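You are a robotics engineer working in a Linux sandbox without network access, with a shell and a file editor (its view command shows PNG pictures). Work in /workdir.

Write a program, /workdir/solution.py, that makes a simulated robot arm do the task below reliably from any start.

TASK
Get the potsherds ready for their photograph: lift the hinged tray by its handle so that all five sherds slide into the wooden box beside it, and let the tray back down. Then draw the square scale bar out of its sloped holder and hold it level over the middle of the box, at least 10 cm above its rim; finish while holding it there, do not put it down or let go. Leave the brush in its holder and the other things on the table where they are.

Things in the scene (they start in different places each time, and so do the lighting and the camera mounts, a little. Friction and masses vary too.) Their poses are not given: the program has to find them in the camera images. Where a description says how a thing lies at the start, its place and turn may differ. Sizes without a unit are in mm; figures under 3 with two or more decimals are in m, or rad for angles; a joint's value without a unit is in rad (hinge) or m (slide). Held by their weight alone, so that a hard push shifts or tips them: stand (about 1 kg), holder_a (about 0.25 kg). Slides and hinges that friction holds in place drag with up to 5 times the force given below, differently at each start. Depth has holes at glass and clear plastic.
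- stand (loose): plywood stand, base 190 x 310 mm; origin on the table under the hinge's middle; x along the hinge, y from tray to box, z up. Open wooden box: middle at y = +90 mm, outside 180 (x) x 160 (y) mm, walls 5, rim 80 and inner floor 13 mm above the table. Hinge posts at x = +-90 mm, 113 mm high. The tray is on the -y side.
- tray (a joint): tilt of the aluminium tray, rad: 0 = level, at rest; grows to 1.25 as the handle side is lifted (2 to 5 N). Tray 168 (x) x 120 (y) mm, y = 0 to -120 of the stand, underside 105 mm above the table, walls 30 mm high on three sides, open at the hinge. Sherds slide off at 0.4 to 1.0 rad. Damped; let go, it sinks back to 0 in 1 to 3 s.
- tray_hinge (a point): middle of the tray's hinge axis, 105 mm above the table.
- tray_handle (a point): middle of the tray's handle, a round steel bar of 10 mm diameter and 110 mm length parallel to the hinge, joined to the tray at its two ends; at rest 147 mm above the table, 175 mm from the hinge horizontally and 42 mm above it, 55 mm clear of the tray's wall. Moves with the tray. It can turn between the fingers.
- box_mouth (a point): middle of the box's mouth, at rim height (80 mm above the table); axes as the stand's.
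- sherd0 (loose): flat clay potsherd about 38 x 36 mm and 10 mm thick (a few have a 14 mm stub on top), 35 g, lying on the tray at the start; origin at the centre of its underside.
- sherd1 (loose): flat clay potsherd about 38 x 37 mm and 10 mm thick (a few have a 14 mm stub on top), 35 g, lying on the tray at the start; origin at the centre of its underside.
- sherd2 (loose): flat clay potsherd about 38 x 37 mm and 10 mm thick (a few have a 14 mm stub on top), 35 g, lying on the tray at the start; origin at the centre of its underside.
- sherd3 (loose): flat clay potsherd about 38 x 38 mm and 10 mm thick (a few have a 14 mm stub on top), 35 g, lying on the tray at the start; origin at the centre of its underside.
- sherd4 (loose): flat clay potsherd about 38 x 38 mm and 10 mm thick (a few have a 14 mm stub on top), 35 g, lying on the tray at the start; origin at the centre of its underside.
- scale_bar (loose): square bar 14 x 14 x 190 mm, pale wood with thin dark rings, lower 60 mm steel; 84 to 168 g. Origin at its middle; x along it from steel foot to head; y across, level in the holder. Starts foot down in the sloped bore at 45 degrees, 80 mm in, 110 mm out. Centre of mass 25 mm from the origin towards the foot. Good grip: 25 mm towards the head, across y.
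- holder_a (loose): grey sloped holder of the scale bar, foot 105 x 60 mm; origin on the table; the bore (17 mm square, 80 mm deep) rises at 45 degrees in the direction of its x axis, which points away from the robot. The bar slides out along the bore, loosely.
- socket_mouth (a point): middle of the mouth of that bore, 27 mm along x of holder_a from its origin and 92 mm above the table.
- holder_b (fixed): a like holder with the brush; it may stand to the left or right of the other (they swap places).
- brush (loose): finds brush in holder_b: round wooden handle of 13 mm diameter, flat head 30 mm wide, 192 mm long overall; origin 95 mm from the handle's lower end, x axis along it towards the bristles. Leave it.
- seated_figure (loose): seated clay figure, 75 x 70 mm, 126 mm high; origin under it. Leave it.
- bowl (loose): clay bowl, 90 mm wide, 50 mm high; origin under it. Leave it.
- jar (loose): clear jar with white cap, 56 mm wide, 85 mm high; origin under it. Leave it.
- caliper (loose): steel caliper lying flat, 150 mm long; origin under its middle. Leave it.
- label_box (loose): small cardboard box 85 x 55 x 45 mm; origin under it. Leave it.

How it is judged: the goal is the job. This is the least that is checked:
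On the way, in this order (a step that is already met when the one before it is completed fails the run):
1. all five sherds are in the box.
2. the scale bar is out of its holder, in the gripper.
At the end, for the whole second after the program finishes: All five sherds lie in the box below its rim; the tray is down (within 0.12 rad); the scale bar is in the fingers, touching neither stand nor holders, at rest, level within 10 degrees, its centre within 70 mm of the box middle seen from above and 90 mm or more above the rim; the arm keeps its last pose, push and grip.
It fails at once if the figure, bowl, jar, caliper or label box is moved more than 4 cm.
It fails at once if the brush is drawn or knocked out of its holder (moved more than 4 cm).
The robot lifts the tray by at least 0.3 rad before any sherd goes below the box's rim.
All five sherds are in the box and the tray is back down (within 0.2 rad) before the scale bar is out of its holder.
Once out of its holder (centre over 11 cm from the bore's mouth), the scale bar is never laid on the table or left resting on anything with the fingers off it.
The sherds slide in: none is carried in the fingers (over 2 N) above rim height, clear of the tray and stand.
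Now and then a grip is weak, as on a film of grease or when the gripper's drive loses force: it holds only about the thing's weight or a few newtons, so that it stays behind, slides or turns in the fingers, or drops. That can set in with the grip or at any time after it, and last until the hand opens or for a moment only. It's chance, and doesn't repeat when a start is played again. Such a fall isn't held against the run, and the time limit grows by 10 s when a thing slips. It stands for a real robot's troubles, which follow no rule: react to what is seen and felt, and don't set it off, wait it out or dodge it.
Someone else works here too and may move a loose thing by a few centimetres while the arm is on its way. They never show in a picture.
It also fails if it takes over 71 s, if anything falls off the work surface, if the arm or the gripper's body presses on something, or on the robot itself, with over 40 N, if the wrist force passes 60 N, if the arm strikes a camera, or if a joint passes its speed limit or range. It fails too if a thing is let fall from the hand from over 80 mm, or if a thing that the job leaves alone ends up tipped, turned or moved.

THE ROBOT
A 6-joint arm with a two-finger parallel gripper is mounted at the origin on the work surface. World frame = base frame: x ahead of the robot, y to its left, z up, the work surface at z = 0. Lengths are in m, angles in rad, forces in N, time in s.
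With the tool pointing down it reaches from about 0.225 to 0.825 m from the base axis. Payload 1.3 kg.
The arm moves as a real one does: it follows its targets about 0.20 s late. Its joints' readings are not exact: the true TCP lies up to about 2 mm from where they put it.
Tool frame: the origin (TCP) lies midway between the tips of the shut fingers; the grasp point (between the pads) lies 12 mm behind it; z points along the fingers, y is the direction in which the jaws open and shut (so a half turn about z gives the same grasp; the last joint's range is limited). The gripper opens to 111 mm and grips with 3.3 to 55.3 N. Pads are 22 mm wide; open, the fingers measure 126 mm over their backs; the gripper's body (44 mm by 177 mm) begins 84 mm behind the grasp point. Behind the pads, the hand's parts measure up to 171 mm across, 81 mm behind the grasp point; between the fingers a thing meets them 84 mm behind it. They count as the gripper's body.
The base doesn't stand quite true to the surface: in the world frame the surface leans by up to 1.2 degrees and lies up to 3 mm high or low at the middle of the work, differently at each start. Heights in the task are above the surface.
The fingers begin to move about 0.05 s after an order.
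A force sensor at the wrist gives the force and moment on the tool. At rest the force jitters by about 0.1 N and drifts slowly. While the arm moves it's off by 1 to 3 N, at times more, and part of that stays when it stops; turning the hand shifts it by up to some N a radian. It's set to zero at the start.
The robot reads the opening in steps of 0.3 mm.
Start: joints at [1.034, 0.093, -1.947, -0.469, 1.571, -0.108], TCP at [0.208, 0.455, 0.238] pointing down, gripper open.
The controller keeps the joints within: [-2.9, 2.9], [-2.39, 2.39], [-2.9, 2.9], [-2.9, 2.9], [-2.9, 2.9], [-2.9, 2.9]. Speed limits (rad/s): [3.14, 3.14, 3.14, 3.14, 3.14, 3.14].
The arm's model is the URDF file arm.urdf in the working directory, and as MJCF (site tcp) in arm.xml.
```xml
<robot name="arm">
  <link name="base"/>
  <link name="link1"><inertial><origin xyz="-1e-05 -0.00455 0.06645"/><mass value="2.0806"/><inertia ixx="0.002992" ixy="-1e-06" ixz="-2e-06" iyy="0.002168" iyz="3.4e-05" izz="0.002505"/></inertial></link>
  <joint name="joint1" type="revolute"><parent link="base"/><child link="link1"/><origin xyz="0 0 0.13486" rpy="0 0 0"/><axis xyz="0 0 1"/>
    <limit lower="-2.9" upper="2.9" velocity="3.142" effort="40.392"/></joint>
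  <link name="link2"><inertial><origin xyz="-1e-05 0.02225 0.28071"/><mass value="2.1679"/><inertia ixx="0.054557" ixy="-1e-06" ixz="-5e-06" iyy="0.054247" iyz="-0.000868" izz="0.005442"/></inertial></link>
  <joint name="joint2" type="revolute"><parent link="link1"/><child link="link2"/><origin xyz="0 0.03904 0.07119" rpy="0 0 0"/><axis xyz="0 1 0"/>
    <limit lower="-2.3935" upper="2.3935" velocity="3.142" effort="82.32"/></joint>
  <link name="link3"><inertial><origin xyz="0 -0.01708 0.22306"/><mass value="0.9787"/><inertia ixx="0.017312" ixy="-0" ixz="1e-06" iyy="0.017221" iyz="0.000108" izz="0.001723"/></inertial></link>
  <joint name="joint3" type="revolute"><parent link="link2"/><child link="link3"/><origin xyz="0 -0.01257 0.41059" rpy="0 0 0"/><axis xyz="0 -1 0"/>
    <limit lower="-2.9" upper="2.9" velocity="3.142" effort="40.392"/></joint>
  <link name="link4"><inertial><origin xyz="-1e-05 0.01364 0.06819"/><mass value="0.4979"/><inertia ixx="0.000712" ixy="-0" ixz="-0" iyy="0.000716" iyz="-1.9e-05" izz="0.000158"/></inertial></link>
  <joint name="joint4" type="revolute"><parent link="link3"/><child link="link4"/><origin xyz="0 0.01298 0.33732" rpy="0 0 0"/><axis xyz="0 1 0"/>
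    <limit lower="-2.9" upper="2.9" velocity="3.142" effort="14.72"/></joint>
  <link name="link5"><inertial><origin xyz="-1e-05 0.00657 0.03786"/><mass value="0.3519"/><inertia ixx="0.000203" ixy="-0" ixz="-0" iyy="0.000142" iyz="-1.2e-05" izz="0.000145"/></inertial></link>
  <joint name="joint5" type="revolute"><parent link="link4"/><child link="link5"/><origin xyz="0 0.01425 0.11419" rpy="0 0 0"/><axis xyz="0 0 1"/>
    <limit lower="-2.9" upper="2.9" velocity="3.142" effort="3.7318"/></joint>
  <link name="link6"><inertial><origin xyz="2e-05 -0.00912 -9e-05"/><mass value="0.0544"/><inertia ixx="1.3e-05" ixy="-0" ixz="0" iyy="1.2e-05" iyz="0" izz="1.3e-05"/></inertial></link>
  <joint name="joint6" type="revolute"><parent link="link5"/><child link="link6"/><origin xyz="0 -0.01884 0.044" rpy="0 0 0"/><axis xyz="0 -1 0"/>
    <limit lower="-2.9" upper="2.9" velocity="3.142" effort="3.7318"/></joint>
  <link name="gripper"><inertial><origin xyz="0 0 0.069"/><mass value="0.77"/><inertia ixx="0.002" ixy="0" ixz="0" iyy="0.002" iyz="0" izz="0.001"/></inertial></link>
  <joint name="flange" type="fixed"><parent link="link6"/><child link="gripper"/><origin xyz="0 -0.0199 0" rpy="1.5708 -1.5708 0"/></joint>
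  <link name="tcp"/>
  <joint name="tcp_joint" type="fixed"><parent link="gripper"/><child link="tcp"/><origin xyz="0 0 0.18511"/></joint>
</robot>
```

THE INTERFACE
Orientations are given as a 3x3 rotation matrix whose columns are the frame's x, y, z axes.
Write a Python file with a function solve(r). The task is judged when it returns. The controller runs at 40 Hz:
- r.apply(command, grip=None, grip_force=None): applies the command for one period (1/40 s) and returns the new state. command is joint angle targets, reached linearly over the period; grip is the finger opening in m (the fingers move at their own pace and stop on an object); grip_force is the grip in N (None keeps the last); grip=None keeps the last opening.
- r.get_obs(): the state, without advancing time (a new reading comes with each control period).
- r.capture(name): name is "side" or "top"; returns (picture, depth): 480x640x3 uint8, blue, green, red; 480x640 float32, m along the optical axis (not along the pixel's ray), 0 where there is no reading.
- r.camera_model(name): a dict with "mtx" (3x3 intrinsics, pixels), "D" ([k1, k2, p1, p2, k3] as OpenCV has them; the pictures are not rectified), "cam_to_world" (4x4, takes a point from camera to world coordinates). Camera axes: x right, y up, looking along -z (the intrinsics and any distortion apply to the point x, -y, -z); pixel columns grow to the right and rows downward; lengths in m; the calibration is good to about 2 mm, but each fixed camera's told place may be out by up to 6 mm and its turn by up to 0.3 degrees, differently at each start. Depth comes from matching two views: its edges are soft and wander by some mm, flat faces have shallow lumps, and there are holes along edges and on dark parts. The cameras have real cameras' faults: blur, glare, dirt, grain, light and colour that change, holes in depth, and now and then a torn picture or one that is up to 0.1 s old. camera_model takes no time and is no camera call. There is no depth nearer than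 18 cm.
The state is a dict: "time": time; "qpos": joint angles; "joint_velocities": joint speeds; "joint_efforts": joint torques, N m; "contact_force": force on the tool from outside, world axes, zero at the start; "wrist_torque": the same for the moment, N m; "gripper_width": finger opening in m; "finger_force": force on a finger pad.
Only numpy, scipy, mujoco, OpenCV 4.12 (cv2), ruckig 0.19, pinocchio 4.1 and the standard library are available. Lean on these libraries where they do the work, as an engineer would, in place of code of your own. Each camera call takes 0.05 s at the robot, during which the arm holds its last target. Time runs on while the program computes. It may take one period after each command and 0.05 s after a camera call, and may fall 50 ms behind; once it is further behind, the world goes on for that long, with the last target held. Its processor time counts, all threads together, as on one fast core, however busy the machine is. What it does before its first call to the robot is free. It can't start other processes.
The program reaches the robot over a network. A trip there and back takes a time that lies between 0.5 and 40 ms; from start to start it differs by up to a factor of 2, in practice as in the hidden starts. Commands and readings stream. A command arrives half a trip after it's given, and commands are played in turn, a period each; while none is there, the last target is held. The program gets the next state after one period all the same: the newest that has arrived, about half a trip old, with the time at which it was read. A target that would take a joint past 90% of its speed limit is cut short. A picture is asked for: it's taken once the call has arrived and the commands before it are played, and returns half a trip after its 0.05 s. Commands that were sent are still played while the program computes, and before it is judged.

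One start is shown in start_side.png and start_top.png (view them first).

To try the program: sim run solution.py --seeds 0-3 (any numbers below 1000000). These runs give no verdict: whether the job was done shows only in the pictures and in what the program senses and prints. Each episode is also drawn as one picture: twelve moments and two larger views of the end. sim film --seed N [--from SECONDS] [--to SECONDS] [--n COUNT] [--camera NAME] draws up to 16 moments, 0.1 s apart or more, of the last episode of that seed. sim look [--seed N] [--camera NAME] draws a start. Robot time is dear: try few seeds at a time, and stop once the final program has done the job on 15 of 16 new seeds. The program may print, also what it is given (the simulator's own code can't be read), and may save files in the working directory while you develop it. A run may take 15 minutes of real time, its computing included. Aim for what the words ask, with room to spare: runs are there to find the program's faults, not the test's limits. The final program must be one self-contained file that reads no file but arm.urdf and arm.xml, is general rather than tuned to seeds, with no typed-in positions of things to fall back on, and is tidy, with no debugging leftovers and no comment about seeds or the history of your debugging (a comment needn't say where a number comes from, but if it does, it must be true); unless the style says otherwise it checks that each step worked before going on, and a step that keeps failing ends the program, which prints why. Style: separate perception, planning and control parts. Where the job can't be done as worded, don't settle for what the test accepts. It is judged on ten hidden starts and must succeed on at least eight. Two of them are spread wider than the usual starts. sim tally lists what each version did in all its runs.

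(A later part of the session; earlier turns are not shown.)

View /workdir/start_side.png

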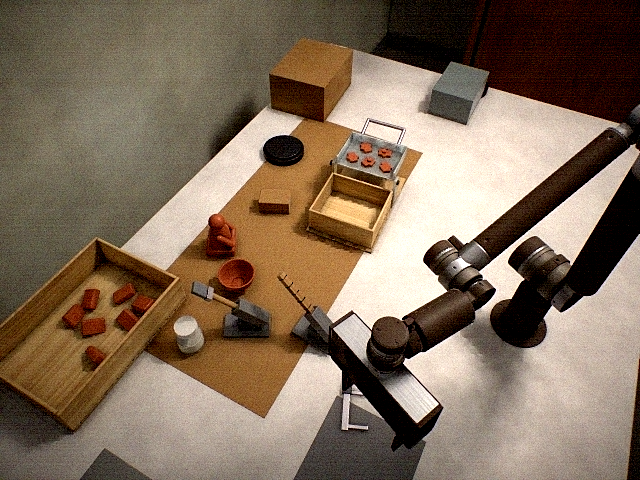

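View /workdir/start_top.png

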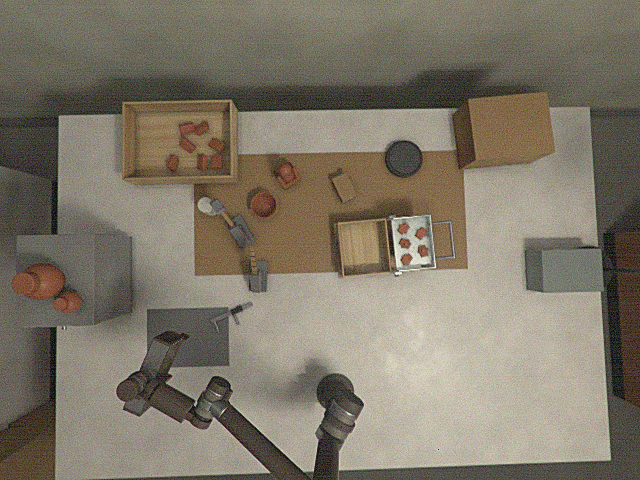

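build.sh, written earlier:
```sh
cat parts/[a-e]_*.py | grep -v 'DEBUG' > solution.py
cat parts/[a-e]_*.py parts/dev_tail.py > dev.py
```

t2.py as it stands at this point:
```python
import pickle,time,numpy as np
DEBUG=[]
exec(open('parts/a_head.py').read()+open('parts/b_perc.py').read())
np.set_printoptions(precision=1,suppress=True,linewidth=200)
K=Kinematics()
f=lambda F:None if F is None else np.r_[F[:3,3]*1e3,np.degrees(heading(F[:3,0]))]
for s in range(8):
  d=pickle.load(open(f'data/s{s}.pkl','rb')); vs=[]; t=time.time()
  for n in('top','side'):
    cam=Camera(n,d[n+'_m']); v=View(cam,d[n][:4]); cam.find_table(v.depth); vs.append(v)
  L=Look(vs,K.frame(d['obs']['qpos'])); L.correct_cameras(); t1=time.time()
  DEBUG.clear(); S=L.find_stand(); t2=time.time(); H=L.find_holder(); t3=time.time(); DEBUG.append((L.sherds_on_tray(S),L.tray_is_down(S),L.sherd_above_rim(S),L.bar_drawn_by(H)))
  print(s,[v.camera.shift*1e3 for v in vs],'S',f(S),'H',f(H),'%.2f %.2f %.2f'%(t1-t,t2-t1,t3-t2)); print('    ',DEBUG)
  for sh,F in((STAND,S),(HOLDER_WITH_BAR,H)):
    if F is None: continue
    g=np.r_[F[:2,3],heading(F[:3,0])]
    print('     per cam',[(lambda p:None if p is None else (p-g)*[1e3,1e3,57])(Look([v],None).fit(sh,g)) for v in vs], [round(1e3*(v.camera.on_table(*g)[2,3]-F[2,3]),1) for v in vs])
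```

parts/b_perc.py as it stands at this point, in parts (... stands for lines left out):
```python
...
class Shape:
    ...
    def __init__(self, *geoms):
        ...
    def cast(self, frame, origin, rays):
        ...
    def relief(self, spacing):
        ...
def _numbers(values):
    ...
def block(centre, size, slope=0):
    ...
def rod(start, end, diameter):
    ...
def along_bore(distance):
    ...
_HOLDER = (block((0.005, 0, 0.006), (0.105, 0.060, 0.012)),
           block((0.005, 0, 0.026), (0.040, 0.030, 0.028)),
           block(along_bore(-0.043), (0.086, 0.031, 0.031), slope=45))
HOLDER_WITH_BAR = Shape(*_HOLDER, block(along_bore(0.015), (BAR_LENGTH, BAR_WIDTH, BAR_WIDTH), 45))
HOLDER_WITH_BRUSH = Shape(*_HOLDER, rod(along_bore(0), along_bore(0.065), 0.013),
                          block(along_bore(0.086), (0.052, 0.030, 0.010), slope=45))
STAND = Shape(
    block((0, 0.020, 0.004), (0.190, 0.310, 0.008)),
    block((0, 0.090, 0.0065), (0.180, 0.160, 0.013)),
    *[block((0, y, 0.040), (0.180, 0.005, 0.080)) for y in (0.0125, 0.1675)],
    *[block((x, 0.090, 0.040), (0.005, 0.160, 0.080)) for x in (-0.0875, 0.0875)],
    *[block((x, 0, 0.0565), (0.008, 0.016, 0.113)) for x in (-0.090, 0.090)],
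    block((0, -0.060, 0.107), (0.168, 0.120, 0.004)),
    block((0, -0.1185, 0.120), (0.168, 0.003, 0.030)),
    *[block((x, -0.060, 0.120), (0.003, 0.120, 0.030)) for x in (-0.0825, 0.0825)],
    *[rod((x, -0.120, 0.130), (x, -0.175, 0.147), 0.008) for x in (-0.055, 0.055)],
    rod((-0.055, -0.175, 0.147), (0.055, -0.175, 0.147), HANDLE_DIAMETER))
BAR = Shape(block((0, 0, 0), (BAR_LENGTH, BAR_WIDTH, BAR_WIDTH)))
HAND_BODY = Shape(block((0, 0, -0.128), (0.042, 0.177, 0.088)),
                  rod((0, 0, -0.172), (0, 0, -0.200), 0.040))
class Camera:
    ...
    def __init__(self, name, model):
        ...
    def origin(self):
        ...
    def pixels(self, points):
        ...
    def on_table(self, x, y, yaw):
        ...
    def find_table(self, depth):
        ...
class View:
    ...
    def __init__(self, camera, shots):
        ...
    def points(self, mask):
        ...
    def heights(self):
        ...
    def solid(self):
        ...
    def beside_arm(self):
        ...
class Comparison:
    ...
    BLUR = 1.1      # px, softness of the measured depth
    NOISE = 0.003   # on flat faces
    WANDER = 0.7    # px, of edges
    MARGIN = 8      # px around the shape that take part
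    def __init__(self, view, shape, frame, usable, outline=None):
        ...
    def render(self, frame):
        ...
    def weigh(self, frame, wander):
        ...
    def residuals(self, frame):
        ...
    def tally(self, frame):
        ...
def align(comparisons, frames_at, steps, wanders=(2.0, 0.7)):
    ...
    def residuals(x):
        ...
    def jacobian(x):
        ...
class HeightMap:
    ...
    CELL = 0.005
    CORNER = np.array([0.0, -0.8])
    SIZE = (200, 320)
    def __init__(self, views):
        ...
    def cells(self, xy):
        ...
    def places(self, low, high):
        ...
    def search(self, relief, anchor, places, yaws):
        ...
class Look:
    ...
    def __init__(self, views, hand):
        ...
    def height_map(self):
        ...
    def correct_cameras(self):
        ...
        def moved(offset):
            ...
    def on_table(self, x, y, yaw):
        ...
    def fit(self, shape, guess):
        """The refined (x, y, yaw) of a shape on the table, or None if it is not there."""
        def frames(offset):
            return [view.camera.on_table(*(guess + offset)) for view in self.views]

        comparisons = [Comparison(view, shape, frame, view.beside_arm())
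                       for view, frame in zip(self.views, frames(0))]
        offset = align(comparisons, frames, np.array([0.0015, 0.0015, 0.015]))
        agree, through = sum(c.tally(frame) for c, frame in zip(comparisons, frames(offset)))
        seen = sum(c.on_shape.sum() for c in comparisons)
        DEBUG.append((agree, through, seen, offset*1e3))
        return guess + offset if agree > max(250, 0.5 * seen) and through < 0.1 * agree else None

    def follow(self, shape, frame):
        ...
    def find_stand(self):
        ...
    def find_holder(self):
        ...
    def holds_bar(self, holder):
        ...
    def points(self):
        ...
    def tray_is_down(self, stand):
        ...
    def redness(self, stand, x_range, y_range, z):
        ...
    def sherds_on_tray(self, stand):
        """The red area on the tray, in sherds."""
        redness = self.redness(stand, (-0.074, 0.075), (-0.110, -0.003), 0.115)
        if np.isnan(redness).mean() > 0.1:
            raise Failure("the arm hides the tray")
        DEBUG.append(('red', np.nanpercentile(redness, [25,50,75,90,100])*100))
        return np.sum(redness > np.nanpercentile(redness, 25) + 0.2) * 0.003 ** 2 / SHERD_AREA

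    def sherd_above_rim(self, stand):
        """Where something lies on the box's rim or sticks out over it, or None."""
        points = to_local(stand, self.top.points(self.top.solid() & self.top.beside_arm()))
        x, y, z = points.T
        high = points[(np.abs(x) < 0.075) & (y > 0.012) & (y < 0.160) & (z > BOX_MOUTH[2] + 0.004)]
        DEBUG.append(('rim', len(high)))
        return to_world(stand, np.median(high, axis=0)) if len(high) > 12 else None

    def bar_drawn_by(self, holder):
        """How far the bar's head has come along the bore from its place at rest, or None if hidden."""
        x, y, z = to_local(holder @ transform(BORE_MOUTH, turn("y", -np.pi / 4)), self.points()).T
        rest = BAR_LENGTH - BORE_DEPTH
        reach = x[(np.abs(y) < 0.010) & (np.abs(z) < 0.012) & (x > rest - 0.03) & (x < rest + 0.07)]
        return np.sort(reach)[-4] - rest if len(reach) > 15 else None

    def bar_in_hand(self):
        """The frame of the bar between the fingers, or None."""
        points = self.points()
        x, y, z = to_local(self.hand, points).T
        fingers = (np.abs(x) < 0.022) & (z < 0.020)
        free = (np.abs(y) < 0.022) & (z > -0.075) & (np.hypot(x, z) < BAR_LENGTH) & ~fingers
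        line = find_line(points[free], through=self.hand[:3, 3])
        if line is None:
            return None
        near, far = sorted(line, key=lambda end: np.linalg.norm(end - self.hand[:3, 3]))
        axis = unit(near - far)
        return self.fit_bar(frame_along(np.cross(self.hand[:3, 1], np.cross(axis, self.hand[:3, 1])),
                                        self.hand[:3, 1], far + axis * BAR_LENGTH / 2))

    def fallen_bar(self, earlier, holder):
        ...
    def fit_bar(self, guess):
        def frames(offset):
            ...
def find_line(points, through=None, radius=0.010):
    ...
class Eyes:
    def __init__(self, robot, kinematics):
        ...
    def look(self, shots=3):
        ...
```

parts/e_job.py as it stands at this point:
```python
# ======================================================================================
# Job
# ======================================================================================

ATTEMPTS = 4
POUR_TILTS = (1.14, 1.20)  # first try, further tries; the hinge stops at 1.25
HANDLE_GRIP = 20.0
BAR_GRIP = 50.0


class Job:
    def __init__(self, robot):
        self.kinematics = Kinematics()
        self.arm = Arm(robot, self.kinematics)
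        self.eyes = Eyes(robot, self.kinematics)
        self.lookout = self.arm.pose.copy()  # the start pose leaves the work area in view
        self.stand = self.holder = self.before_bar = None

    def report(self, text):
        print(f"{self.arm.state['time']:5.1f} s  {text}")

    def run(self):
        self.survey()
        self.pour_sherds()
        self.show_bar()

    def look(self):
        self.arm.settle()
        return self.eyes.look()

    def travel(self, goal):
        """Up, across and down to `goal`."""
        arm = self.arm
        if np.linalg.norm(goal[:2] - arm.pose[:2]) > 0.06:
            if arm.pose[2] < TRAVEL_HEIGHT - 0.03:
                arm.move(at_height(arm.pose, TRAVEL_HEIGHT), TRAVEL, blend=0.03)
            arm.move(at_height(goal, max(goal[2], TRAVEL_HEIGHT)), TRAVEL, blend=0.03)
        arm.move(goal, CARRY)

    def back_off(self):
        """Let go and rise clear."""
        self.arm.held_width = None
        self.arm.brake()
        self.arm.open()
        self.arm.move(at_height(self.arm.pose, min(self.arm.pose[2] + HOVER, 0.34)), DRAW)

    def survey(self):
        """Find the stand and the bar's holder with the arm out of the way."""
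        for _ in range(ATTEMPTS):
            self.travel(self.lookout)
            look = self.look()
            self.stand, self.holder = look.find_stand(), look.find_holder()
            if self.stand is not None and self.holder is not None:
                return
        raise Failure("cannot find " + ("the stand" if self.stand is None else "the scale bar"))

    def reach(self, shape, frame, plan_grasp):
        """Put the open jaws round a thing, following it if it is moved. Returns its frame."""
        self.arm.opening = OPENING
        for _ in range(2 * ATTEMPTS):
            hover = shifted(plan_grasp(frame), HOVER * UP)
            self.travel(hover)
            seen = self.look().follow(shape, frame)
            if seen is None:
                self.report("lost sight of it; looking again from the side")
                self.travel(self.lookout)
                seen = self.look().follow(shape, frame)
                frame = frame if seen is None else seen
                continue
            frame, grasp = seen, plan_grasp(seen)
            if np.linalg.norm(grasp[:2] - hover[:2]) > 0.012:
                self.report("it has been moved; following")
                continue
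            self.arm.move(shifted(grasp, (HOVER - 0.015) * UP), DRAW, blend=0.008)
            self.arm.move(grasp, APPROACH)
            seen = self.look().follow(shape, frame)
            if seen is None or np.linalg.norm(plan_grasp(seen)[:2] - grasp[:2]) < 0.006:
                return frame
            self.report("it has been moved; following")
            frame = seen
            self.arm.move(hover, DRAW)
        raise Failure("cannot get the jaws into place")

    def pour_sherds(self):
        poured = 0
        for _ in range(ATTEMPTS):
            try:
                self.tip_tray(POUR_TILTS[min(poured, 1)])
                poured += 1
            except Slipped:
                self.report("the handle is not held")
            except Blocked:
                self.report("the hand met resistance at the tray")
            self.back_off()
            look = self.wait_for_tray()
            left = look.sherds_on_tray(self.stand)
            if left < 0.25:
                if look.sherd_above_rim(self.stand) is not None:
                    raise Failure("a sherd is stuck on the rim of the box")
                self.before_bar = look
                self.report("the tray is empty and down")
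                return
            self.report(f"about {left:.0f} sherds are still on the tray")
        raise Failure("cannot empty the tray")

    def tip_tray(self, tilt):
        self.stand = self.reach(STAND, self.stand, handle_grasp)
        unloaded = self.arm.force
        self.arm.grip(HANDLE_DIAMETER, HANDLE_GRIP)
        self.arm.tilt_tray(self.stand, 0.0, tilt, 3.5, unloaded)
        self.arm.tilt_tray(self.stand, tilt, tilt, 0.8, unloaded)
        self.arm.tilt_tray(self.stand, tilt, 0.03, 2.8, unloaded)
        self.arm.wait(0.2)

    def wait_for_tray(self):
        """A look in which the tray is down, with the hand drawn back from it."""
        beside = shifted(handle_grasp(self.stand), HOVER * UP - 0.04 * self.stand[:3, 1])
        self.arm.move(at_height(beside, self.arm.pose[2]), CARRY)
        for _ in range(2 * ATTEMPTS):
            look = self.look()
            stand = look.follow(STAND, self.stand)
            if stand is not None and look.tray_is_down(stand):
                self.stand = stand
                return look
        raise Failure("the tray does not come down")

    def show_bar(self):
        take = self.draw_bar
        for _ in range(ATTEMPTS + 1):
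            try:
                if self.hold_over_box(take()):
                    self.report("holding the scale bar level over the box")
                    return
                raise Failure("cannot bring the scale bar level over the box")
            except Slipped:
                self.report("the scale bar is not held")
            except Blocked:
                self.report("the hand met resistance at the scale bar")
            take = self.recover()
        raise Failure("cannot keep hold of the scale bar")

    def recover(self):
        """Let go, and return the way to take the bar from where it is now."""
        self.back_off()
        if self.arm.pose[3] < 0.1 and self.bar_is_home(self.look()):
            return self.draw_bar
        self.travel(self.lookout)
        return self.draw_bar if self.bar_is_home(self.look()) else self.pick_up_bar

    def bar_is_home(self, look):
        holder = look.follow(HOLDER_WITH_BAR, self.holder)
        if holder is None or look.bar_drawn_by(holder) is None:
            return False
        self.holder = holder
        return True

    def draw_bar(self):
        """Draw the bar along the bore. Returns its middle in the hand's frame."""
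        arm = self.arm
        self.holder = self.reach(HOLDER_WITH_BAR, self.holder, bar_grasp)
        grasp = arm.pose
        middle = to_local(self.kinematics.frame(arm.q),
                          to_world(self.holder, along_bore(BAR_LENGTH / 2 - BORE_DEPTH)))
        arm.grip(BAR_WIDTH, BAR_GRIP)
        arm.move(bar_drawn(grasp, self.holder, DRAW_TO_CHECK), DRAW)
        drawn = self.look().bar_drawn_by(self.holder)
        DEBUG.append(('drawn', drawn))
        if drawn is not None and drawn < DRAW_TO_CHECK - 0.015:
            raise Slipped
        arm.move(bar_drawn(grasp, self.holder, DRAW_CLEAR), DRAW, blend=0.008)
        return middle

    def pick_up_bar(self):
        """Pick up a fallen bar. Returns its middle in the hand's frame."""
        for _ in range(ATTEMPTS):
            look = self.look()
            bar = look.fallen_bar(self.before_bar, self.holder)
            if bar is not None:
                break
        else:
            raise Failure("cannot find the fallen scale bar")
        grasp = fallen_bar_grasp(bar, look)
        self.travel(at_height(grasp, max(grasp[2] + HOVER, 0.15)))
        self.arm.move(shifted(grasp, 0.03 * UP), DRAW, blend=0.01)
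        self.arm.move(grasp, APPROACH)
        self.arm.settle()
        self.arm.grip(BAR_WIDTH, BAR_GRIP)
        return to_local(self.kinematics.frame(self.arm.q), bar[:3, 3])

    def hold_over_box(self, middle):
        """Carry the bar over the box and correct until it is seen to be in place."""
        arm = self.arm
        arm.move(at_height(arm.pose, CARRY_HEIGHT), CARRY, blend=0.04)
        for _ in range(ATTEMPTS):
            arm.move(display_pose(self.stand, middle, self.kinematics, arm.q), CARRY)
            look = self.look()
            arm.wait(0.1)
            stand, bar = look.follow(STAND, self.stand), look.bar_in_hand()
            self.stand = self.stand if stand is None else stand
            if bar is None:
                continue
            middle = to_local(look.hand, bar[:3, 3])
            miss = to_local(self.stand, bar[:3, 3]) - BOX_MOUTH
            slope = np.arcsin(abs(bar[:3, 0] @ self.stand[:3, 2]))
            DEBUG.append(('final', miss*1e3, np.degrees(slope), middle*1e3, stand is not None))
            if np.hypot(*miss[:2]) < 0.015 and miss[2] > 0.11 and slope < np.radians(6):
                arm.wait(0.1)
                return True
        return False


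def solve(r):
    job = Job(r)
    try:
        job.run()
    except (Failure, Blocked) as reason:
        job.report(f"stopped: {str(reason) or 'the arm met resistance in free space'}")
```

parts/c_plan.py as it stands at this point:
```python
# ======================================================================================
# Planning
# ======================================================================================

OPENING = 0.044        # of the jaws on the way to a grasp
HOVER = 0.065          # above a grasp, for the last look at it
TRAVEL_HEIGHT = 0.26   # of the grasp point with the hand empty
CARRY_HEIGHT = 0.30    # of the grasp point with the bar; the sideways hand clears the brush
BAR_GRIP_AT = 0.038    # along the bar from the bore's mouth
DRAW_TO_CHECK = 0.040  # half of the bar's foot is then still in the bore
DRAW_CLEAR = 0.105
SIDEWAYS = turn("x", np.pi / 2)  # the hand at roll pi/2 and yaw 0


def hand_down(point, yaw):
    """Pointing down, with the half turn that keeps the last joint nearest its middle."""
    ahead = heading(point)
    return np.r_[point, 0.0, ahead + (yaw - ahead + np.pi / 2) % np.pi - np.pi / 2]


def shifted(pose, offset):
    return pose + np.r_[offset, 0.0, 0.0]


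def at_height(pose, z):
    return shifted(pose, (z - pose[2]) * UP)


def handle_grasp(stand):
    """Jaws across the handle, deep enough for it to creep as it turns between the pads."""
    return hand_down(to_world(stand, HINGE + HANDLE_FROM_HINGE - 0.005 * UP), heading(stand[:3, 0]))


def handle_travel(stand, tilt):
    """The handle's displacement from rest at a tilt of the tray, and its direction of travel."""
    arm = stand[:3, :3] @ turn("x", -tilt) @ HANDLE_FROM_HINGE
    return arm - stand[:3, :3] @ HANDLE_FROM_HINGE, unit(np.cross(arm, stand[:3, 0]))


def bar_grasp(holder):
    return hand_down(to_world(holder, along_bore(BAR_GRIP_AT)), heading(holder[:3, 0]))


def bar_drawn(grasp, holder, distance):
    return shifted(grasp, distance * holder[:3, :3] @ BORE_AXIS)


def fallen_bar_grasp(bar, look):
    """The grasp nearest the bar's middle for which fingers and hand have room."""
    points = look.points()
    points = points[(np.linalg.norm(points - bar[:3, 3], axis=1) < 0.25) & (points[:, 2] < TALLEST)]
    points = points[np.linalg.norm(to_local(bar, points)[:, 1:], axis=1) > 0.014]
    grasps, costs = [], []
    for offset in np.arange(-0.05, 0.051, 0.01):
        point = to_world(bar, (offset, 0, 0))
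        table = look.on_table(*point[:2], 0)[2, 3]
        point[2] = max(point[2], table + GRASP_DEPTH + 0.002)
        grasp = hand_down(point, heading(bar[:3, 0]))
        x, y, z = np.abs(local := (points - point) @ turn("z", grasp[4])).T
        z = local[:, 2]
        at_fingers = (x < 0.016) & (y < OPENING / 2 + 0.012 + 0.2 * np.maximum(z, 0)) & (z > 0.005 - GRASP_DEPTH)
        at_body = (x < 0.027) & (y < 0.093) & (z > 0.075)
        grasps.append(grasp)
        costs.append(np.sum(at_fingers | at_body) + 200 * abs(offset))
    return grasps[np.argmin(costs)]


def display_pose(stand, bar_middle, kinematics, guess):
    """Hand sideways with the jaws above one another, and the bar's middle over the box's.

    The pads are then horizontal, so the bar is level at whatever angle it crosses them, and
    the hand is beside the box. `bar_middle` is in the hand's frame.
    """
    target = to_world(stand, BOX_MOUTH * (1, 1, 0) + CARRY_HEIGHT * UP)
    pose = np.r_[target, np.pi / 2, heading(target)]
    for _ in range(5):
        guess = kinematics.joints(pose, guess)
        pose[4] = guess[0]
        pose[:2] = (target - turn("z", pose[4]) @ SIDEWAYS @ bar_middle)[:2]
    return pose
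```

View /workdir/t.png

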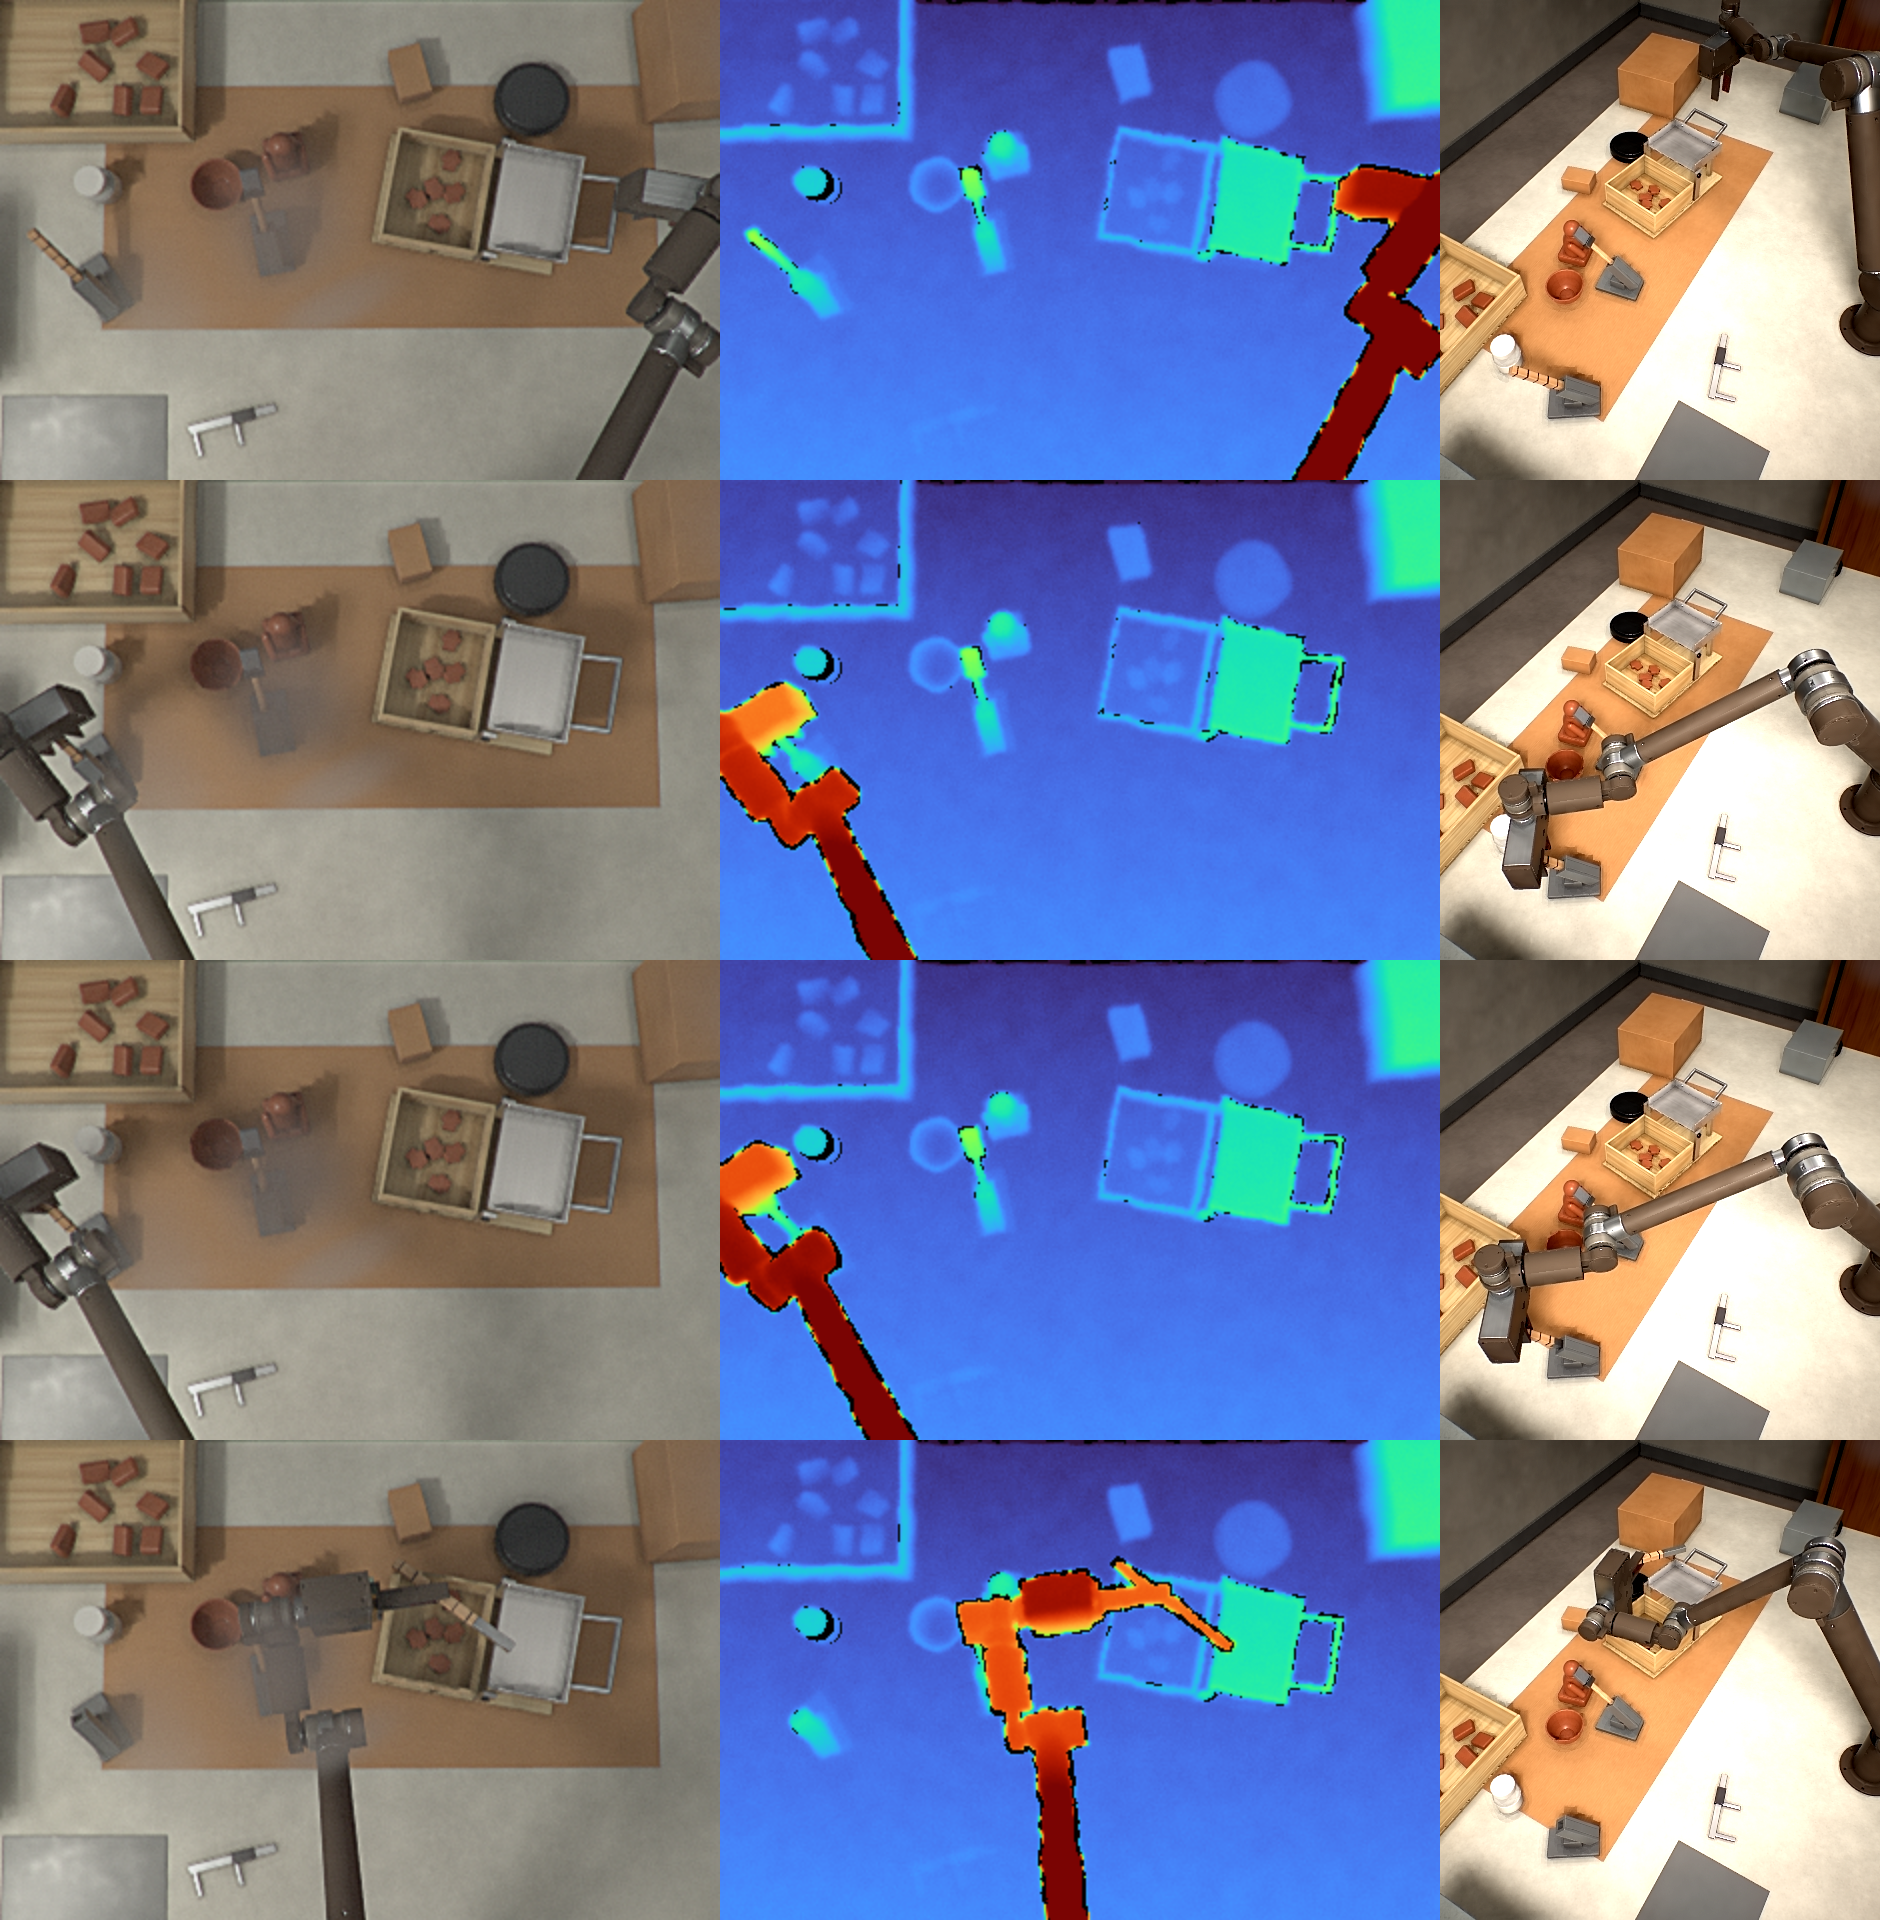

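```bash
cd /workdir; python - <<'E'
s=open('parts/b_perc.py').read()
i=s.index('    def bar_drawn_by'); j=s.index('    def bar_in_hand')
s=s[:i]+'''    def bar_stayed_behind(self, holder):
        """With the hand half way through the draw: whether the bar's steel foot fails to show.

        The stretch just outside the bore is compared with the grey holder and with the wood
        further up. A camera that cannot tell those two apart has no vote.
        """
        bore = holder @ transform(BORE_MOUTH, turn("y", -np.pi / 4))
        votes = []
        for view in self.views:
            mask = view.solid()
            x, y, z = to_local(bore, view.points(mask)).T
            on_axis = (np.abs(y) < 0.009) & (z > -0.010) & (z < 0.022)
            blue, _, red = np.mean([picture[mask][on_axis] for picture in view.pictures], axis=0).T + 5
            stretches = [np.log(red / blue)[(x[on_axis] > low) & (x[on_axis] < high)]
                         for low, high in ((-0.045, -0.008), (0.006, 0.018), (0.040, 0.065))]
            DEBUG.append(('steel', [len(a) for a in stretches], [round(float(np.median(a)),2) for a in stretches if len(a)]))
            if min(map(len, stretches)) >= 5:
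                grey, mouth, wood = map(np.median, stretches)
                if wood - grey > 0.2:
                    votes.append(mouth - grey > 0.65 * (wood - grey))
        return bool(votes) and all(votes)

    def bar_is_seated(self, holder):
        """Whether something lies along the bore's axis where the bar's head rests, and not beyond."""
        x, y, z = to_local(holder @ transform(BORE_MOUTH, turn("y", -np.pi / 4)), self.points()).T
        reach = x[(np.abs(y) < 0.010) & (np.abs(z) < 0.012) & (x > 0.02) & (x < BAR_LENGTH)]
        return len(reach) > 40

'''+s[j:]
s=s.replace('''    def sherd_above_rim''','''    def sherds_in_box(self, stand):
        """The red area in the box, in sherds; those that lie under others are missed."""
        redness = self.redness(stand, (-0.082, 0.083), (0.018, 0.163), 0.025)
        DEBUG.append(('boxred', np.nanpercentile(redness, [25,50,75,90,100])*100, np.sum(redness > np.nanmedian(redness) + 0.12) * 0.003 ** 2 / SHERD_AREA))
        return np.sum(redness > np.nanmedian(redness) + 0.12) * 0.003 ** 2 / SHERD_AREA

    def sherd_above_rim''')
s=s.replace("        DEBUG.append((agree, through, seen, offset*1e3))","        DEBUG.append((agree, through, seen, (guess+offset)*[1e3,1e3,57.3]))")
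open('parts/b_perc.py','w').write(s)
s=open('parts/e_job.py').read()
s=s.replace('''        drawn = self.look().bar_drawn_by(self.holder)
        DEBUG.append(('drawn', drawn))
        if drawn is not None and drawn < DRAW_TO_CHECK - 0.015:
''','''        if self.look().bar_stayed_behind(self.holder):
''').replace("look.bar_drawn_by(holder) is None","not look.bar_is_seated(holder)")
s=s.replace("arm.move(at_height(arm.pose, CARRY_HEIGHT), CARRY, blend=0.04)","arm.move(lifted(arm.pose), CARRY, blend=0.04)")
s=s.replace("                self.before_bar = look\n","                look.sherds_in_box(self.stand)\n                self.before_bar = look\n")
open('parts/e_job.py','w').write(s)
s=open('parts/c_plan.py').read()
s=s.replace("DRAW_TO_CHECK = 0.040  # half of the bar's foot is then still in the bore","DRAW_TO_CHECK = 0.050  # the steel foot is then half in the bore, half out")
s=s.replace('''def fallen_bar_grasp''','''def lifted(pose):
    """At carrying height, and drawn in if the arm would be near full stretch there."""
    reach = np.hypot(*pose[:2])
    return np.r_[pose[:2] * min(1.0, 0.76 / reach), CARRY_HEIGHT, pose[3:]]


def fallen_bar_grasp''')
open('parts/c_plan.py','w').write(s)
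E
sh build.sh; sim run dev.py --seeds 2-9 > out.txt; grep -v "look \|misfit\|'tray'\|'rim', 0\|drawn, pic" out.txt
```

```text
seed 2: ran (32.29 s, 2.32 s of it while the program computed)
  peaks (forces smoothed over 0.04 s; joint_speed as a share of its limit): {'wrist_N': 5.54, 'joint_speed': 0.49}
  printed:
          . ((13559), (13), (14189), ([ 479.9, -110.7,   -9.3]))
          . ((2769), (43), (2828), ([515.6, 408.7,  26.6]))
          . ((13418), (13), (14061), ([ 479.3, -114.2,   -9.4]))
          . ((13449), (2), (14067), ([ 479.8, -115.1,   -9.5]))
          . ((13597), (32), (14191), ([ 479. , -114.7,   -9.2]))
          . ('red', ([-0.7,  0.8,  2.1,  3.4,  8. ]))
          . ('boxred', ([13.8, 16. , 20. , 43.2, 55.2]), (4.553999999999999))
     18.0 s  the tray is empty and down
          . ((2056), (25), (2097), ([516.8, 407.7,  25.9]))
          . ((2119), (13), (2133), ([515.7, 407.8,  26.5]))
          . ('steel', [0, 11, 17], [0.14, 0.63])
          . ('steel', [123, 24, 63], [0.21, 0.38, 1.06])
          . ((8250), (15), (8551), ([ 480.6, -117.1,   -9.3]))
          . ('bar', (806), (0), ([ -5.7,  -1.8,  -3.5, -33.3,  11.6]))
          . ('final', ([ -2.9,  -2.5, 220.2]), (0.9271932996737516), ([-19.2,   1.4,  21.2]), True)
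     30.9 s  holding the scale bar level over the box
    tag 0.4481
seed 3: ran (31.22 s, 2.2 s of it while the program computed)
  peaks (forces smoothed over 0.04 s; joint_speed as a share of its limit): {'wrist_N': 7.39, 'joint_speed': 0.46}
  printed:
          . ((13970), (36), (14777), ([492.8, -36.3,   1.6]))
          . ((2181), (0), (2181), ([460.3, 256. ,  57.1]))
          . ((13780), (34), (14594), ([492.7, -33.9,   1.4]))
          . ((13536), (9), (14304), ([493.1, -32.9,   1.6]))
          . ((13842), (27), (14552), ([494.7, -34.9,   1.3]))
          . ('red', ([0.1, 0.4, 0.7, 1.1, 2.4]))
          . ('boxred', ([16.7, 18.4, 23.3, 39.1, 46.5]), (4.59))
     17.5 s  the tray is empty and down
          . ((2391), (2), (2393), ([461.3, 257.2,  56.4]))
          . ((1917), (0), (1920), ([461.2, 258.6,  56.5]))
          . ('steel', [49, 10, 11], [0.1, 0.16, 0.48])
          . ('steel', [48, 23, 0], [0.85, 0.95])
          . ((8664), (8), (9011), ([495.3, -38. ,   1.5]))
          . ('bar', (788), (0), ([-6. , -1.5, -2.2, 14.5, -1.9]))
          . ('final', ([ -2.2,  -0.5, 219.9]), (1.2549725398222453), ([-19.5,   3.1,  18.8]), True)
     29.9 s  holding the scale bar level over the box
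    tag 0.4403
seed 4: ran (30.86 s, 2.22 s of it while the program computed)
  peaks (forces smoothed over 0.04 s; joint_speed as a share of its limit): {'wrist_N': 8.54, 'joint_speed': 0.45}
  printed:
          . ((13009), (31), (14025), ([603.7, -99.3, -10. ]))
          . ((2884), (3), (2887), ([429. , 408.2,  14.9]))
          . ((12938), (12), (13981), ([ 604.8, -100.4,   -9.8]))
          . ((12665), (23), (13679), ([ 605.2, -100.1,   -9.7]))
          . ((13075), (22), (14116), ([ 603.8, -106.5,   -9.6]))
          . ('red', ([ 5.2,  5.4,  5.7,  7. , 12.3]))
          . ('boxred', ([13.4, 14.7, 20.5, 40. , 50.1]), (4.284000000000001))
     17.0 s  the tray is empty and down
          . ((2259), (0), (2259), ([429.9, 407.8,  14.8]))
          . ((2206), (2), (2208), ([430. , 407.9,  14.8]))
          . ('steel', [14, 10, 19], [0.04, 0.01, 0.5])
          . ('steel', [136, 40, 75], [0.51, 0.44, 1.18])
          . ((8340), (7), (8793), ([ 604.7, -107. ,   -9.8]))
          . ('bar', (858), (2), ([ -6.7,   0.3,   0.5,  -0.2, -10.5]))
          . ('final', ([ -2.3,  -1.7, 222.8]), (0.5864445967595304), ([-18.5,   4.5,  16.6]), True)
     29.6 s  holding the scale bar level over the box
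    tag 0.4571
seed 5: ran (31.32 s, 2.25 s of it while the program computed)
  peaks (forces smoothed over 0.04 s; joint_speed as a share of its limit): {'wrist_N': 7.83, 'joint_speed': 0.46}
  printed:
          . ((12557), (100), (13369), ([ 595.4, -183.2,   -5.2]))
          . ((2894), (121), (3024), ([485.1, 437. ,  37.2]))
          . ((2280), (6), (2286), ([514.1, 166.6,  33.9]))
          . ((12718), (15), (13405), ([ 597.9, -184.8,   -5.2]))
          . ((12508), (10), (13206), ([ 598.1, -184.9,   -5.1]))
          . ((12641), (22), (13299), ([ 599.4, -187.8,   -5.4]))
          . ('red', ([-7.2, -6.9, -6.6, -6.4, -4.8]))
          . ('boxred', ([ 8.9, 10.3, 13.3, 36.6, 43.4]), (4.653))
     17.8 s  the tray is empty and down
          . ((2014), (5), (2026), ([515.4, 165.5,  35.6]))
          . ((1747), (7), (1757), ([515.2, 165.1,  34.6]))
          . ('steel', [56, 9, 15], [-0.07, 0.0, 0.32])
          . ('steel', [57, 21, 29], [0.16, 0.61, 0.37])
          . ((8210), (13), (8520), ([ 599.1, -189. ,   -5.5]))
          . ('bar', (867), (0), ([ -6.2,   0.8,   0.5, -37. ,  12.8]))
          . ('final', ([ -1.9,   1.3, 223.8]), (1.1904890748917691), ([-18. ,   5.5,  15.9]), True)
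     30.0 s  holding the scale bar level over the box
    tag 0.4515
seed 6: ran (30.82 s, 2.21 s of it while the program computed)
  peaks (forces smoothed over 0.04 s; joint_speed as a share of its limit): {'wrist_N': 7.11, 'joint_speed': 0.44}
  printed:
          . ((13965), (56), (14820), ([619.9, -41.3,  -2.5]))
          . ((2562), (32), (2605), ([458.7, 267. ,  42.9]))
          . ((13783), (28), (14512), ([621.1, -43.9,  -2.6]))
          . ((13531), (43), (14298), ([621.2, -43. ,  -2.7]))
          . ((13786), (23), (14721), ([621.1, -48. ,  -2.3]))
          . ('red', ([ 2.7,  4. ,  5.3,  6.6, 13.9]))
          . ('boxred', ([17.8, 20.5, 26.9, 48.7, 70.2]), (5.103))
     17.3 s  the tray is empty and down
          . ((2303), (3), (2326), ([459.7, 267.2,  43.8]))
          . ((1925), (2), (1958), ([459.6, 267.9,  43.7]))
          . ('steel', [48, 10, 14], [0.03, 0.08, 0.51])
          . ('steel', [77, 27, 13], [0.11, 0.63, 0.58])
          . ((8769), (59), (9101), ([622.9, -48.4,  -2.5]))
          . ('bar', (831), (0), ([ -6.2,  -0.7,  -1.9, -54.5,  20.2]))
          . ('final', ([ -3.4,  -4.5, 220.1]), (3.373465947469709), ([-19.5,   2.6,  20. ]), True)
     29.5 s  holding the scale bar level over the box
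    tag 0.4962
seed 7: ran (30.92 s, 2.22 s of it while the program computed)
  peaks (forces smoothed over 0.04 s; joint_speed as a share of its limit): {'wrist_N': 5.96, 'joint_speed': 0.45}
  printed:
          . ((13818), (14), (14654), ([601.1, -64.9,  -5.9]))
          . ((2399), (10), (2409), ([507.5, 204.4,  12.2]))
          . ((13503), (18), (14269), ([600.6, -69.6,  -6.1]))
          . ((13491), (22), (14244), ([600.7, -69.1,  -6.1]))
          . ((13897), (22), (14586), ([599.6, -71. ,  -5.6]))
          . ('red', ([0.1, 0.3, 0.5, 0.7, 1.6]))
          . ('boxred', ([17.6, 19.3, 22.6, 43.1, 54.1]), (4.670999999999999))
     17.7 s  the tray is empty and down
          . ((2051), (0), (2054), ([507.4, 202.5,  12.8]))
          . ((1776), (7), (1785), ([508.5, 203. ,  12.5]))
          . ('steel', [22, 8, 10], [0.05, 0.08, 0.52])
          . ('steel', [90, 29, 47], [0.14, 0.45, 0.74])
          . ((8733), (6), (8948), ([600.8, -68.5,  -5.6]))
          . ('bar', (832), (0), ([-5.2, -1. , -4. , 34.6,  8.2]))
          . ('final', ([ -1.7,  -5.5, 219.3]), (3.0912488435288092), ([-18.5,   0.5,  20.8]), True)
     29.6 s  holding the scale bar level over the box
    tag 0.4262
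seed 8: ran (31.58 s, 2.13 s of it while the program computed)
  peaks (forces smoothed over 0.04 s; joint_speed as a share of its limit): {'wrist_N': 7.53, 'joint_speed': 0.46}
  printed:
          . ((13108), (11), (13835), ([523.3, -94.8,   6.7]))
          . ((2973), (1), (2974), ([422.1, 453.7,  12.2]))
          . ((13263), (19), (13962), ([524.1, -93.1,   6.8]))
          . ((12861), (9), (13579), ([525.7, -93.5,   6.5]))
          . ((12939), (15), (13875), ([525. , -93.3,   6.9]))
          . ('red', ([-0.8, -0.5, -0.1,  0.2,  3.5]))
          . ('boxred', ([15.5, 17.6, 21. , 40.8, 49.5]), (4.32))
     17.5 s  the tray is empty and down
          . ((2318), (0), (2318), ([423.2, 453.9,  12.6]))
          . ((2224), (2), (2226), ([423.3, 454.4,  11.8]))
          . ('steel', [12, 16, 20], [0.02, 0.05, 0.52])
          . ('steel', [154, 33, 72], [0.02, 0.04, 0.57])
          . ((7951), (9), (8232), ([524.2, -96.2,   6.7]))
          . ('bar', (786), (0), ([-7.7, -1.3, -3.3, 33. ,  2.3]))
          . ('final', ([ -1. ,   0.1, 219. ]), (1.5279442090739046), ([-18.7,   1.5,  17.6]), True)
     30.3 s  holding the scale bar level over the box
    tag 0.4819
seed 9: ran (32.61 s, 2.14 s of it while the program computed)
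  peaks (forces smoothed over 0.04 s; joint_speed as a share of its limit): {'wrist_N': 7.06, 'joint_speed': 0.48}
  printed:
          . ((11831), (187), (12802), ([ 499.8, -248.2,    6.4]))
          . ((2623), (63), (2687), ([557.3, 370.2,  32. ]))
          . ((12127), (23), (12832), ([ 499.9, -248.8,    6.6]))
          . ((12027), (16), (12714), ([ 500.3, -249. ,    6.5]))
          . ((12135), (9), (12844), ([ 498.2, -249.1,    6.7]))
          . ('red', ([1.2, 1.9, 2.8, 3.8, 8.3]))
          . ('boxred', ([11.3, 14.1, 19.5, 40.8, 58.6]), (4.68))
     17.8 s  the tray is empty and down
          . ((2024), (18), (2042), ([556.5, 369.6,  33.2]))
          . ((1998), (29), (2027), ([557.3, 370. ,  33.8]))
          . ('steel', [0, 9, 24], [0.03, 0.48])
          . ('steel', [86, 36, 70], [0.15, 0.32, 0.7])
          . ((7513), (35), (7772), ([ 498.5, -251. ,    6.4]))
          . ('bar', (812), (0), ([ -4.9,  -1.7,  -4.2, -10.8,  14.2]))
          . ('final', ([ -2.8,  -0.3, 218.8]), (1.3841694878103468), ([-18.7,  -0.6,  18.6]), True)
     31.3 s  holding the scale bar level over the box
    tag 0.4686
8 run
```

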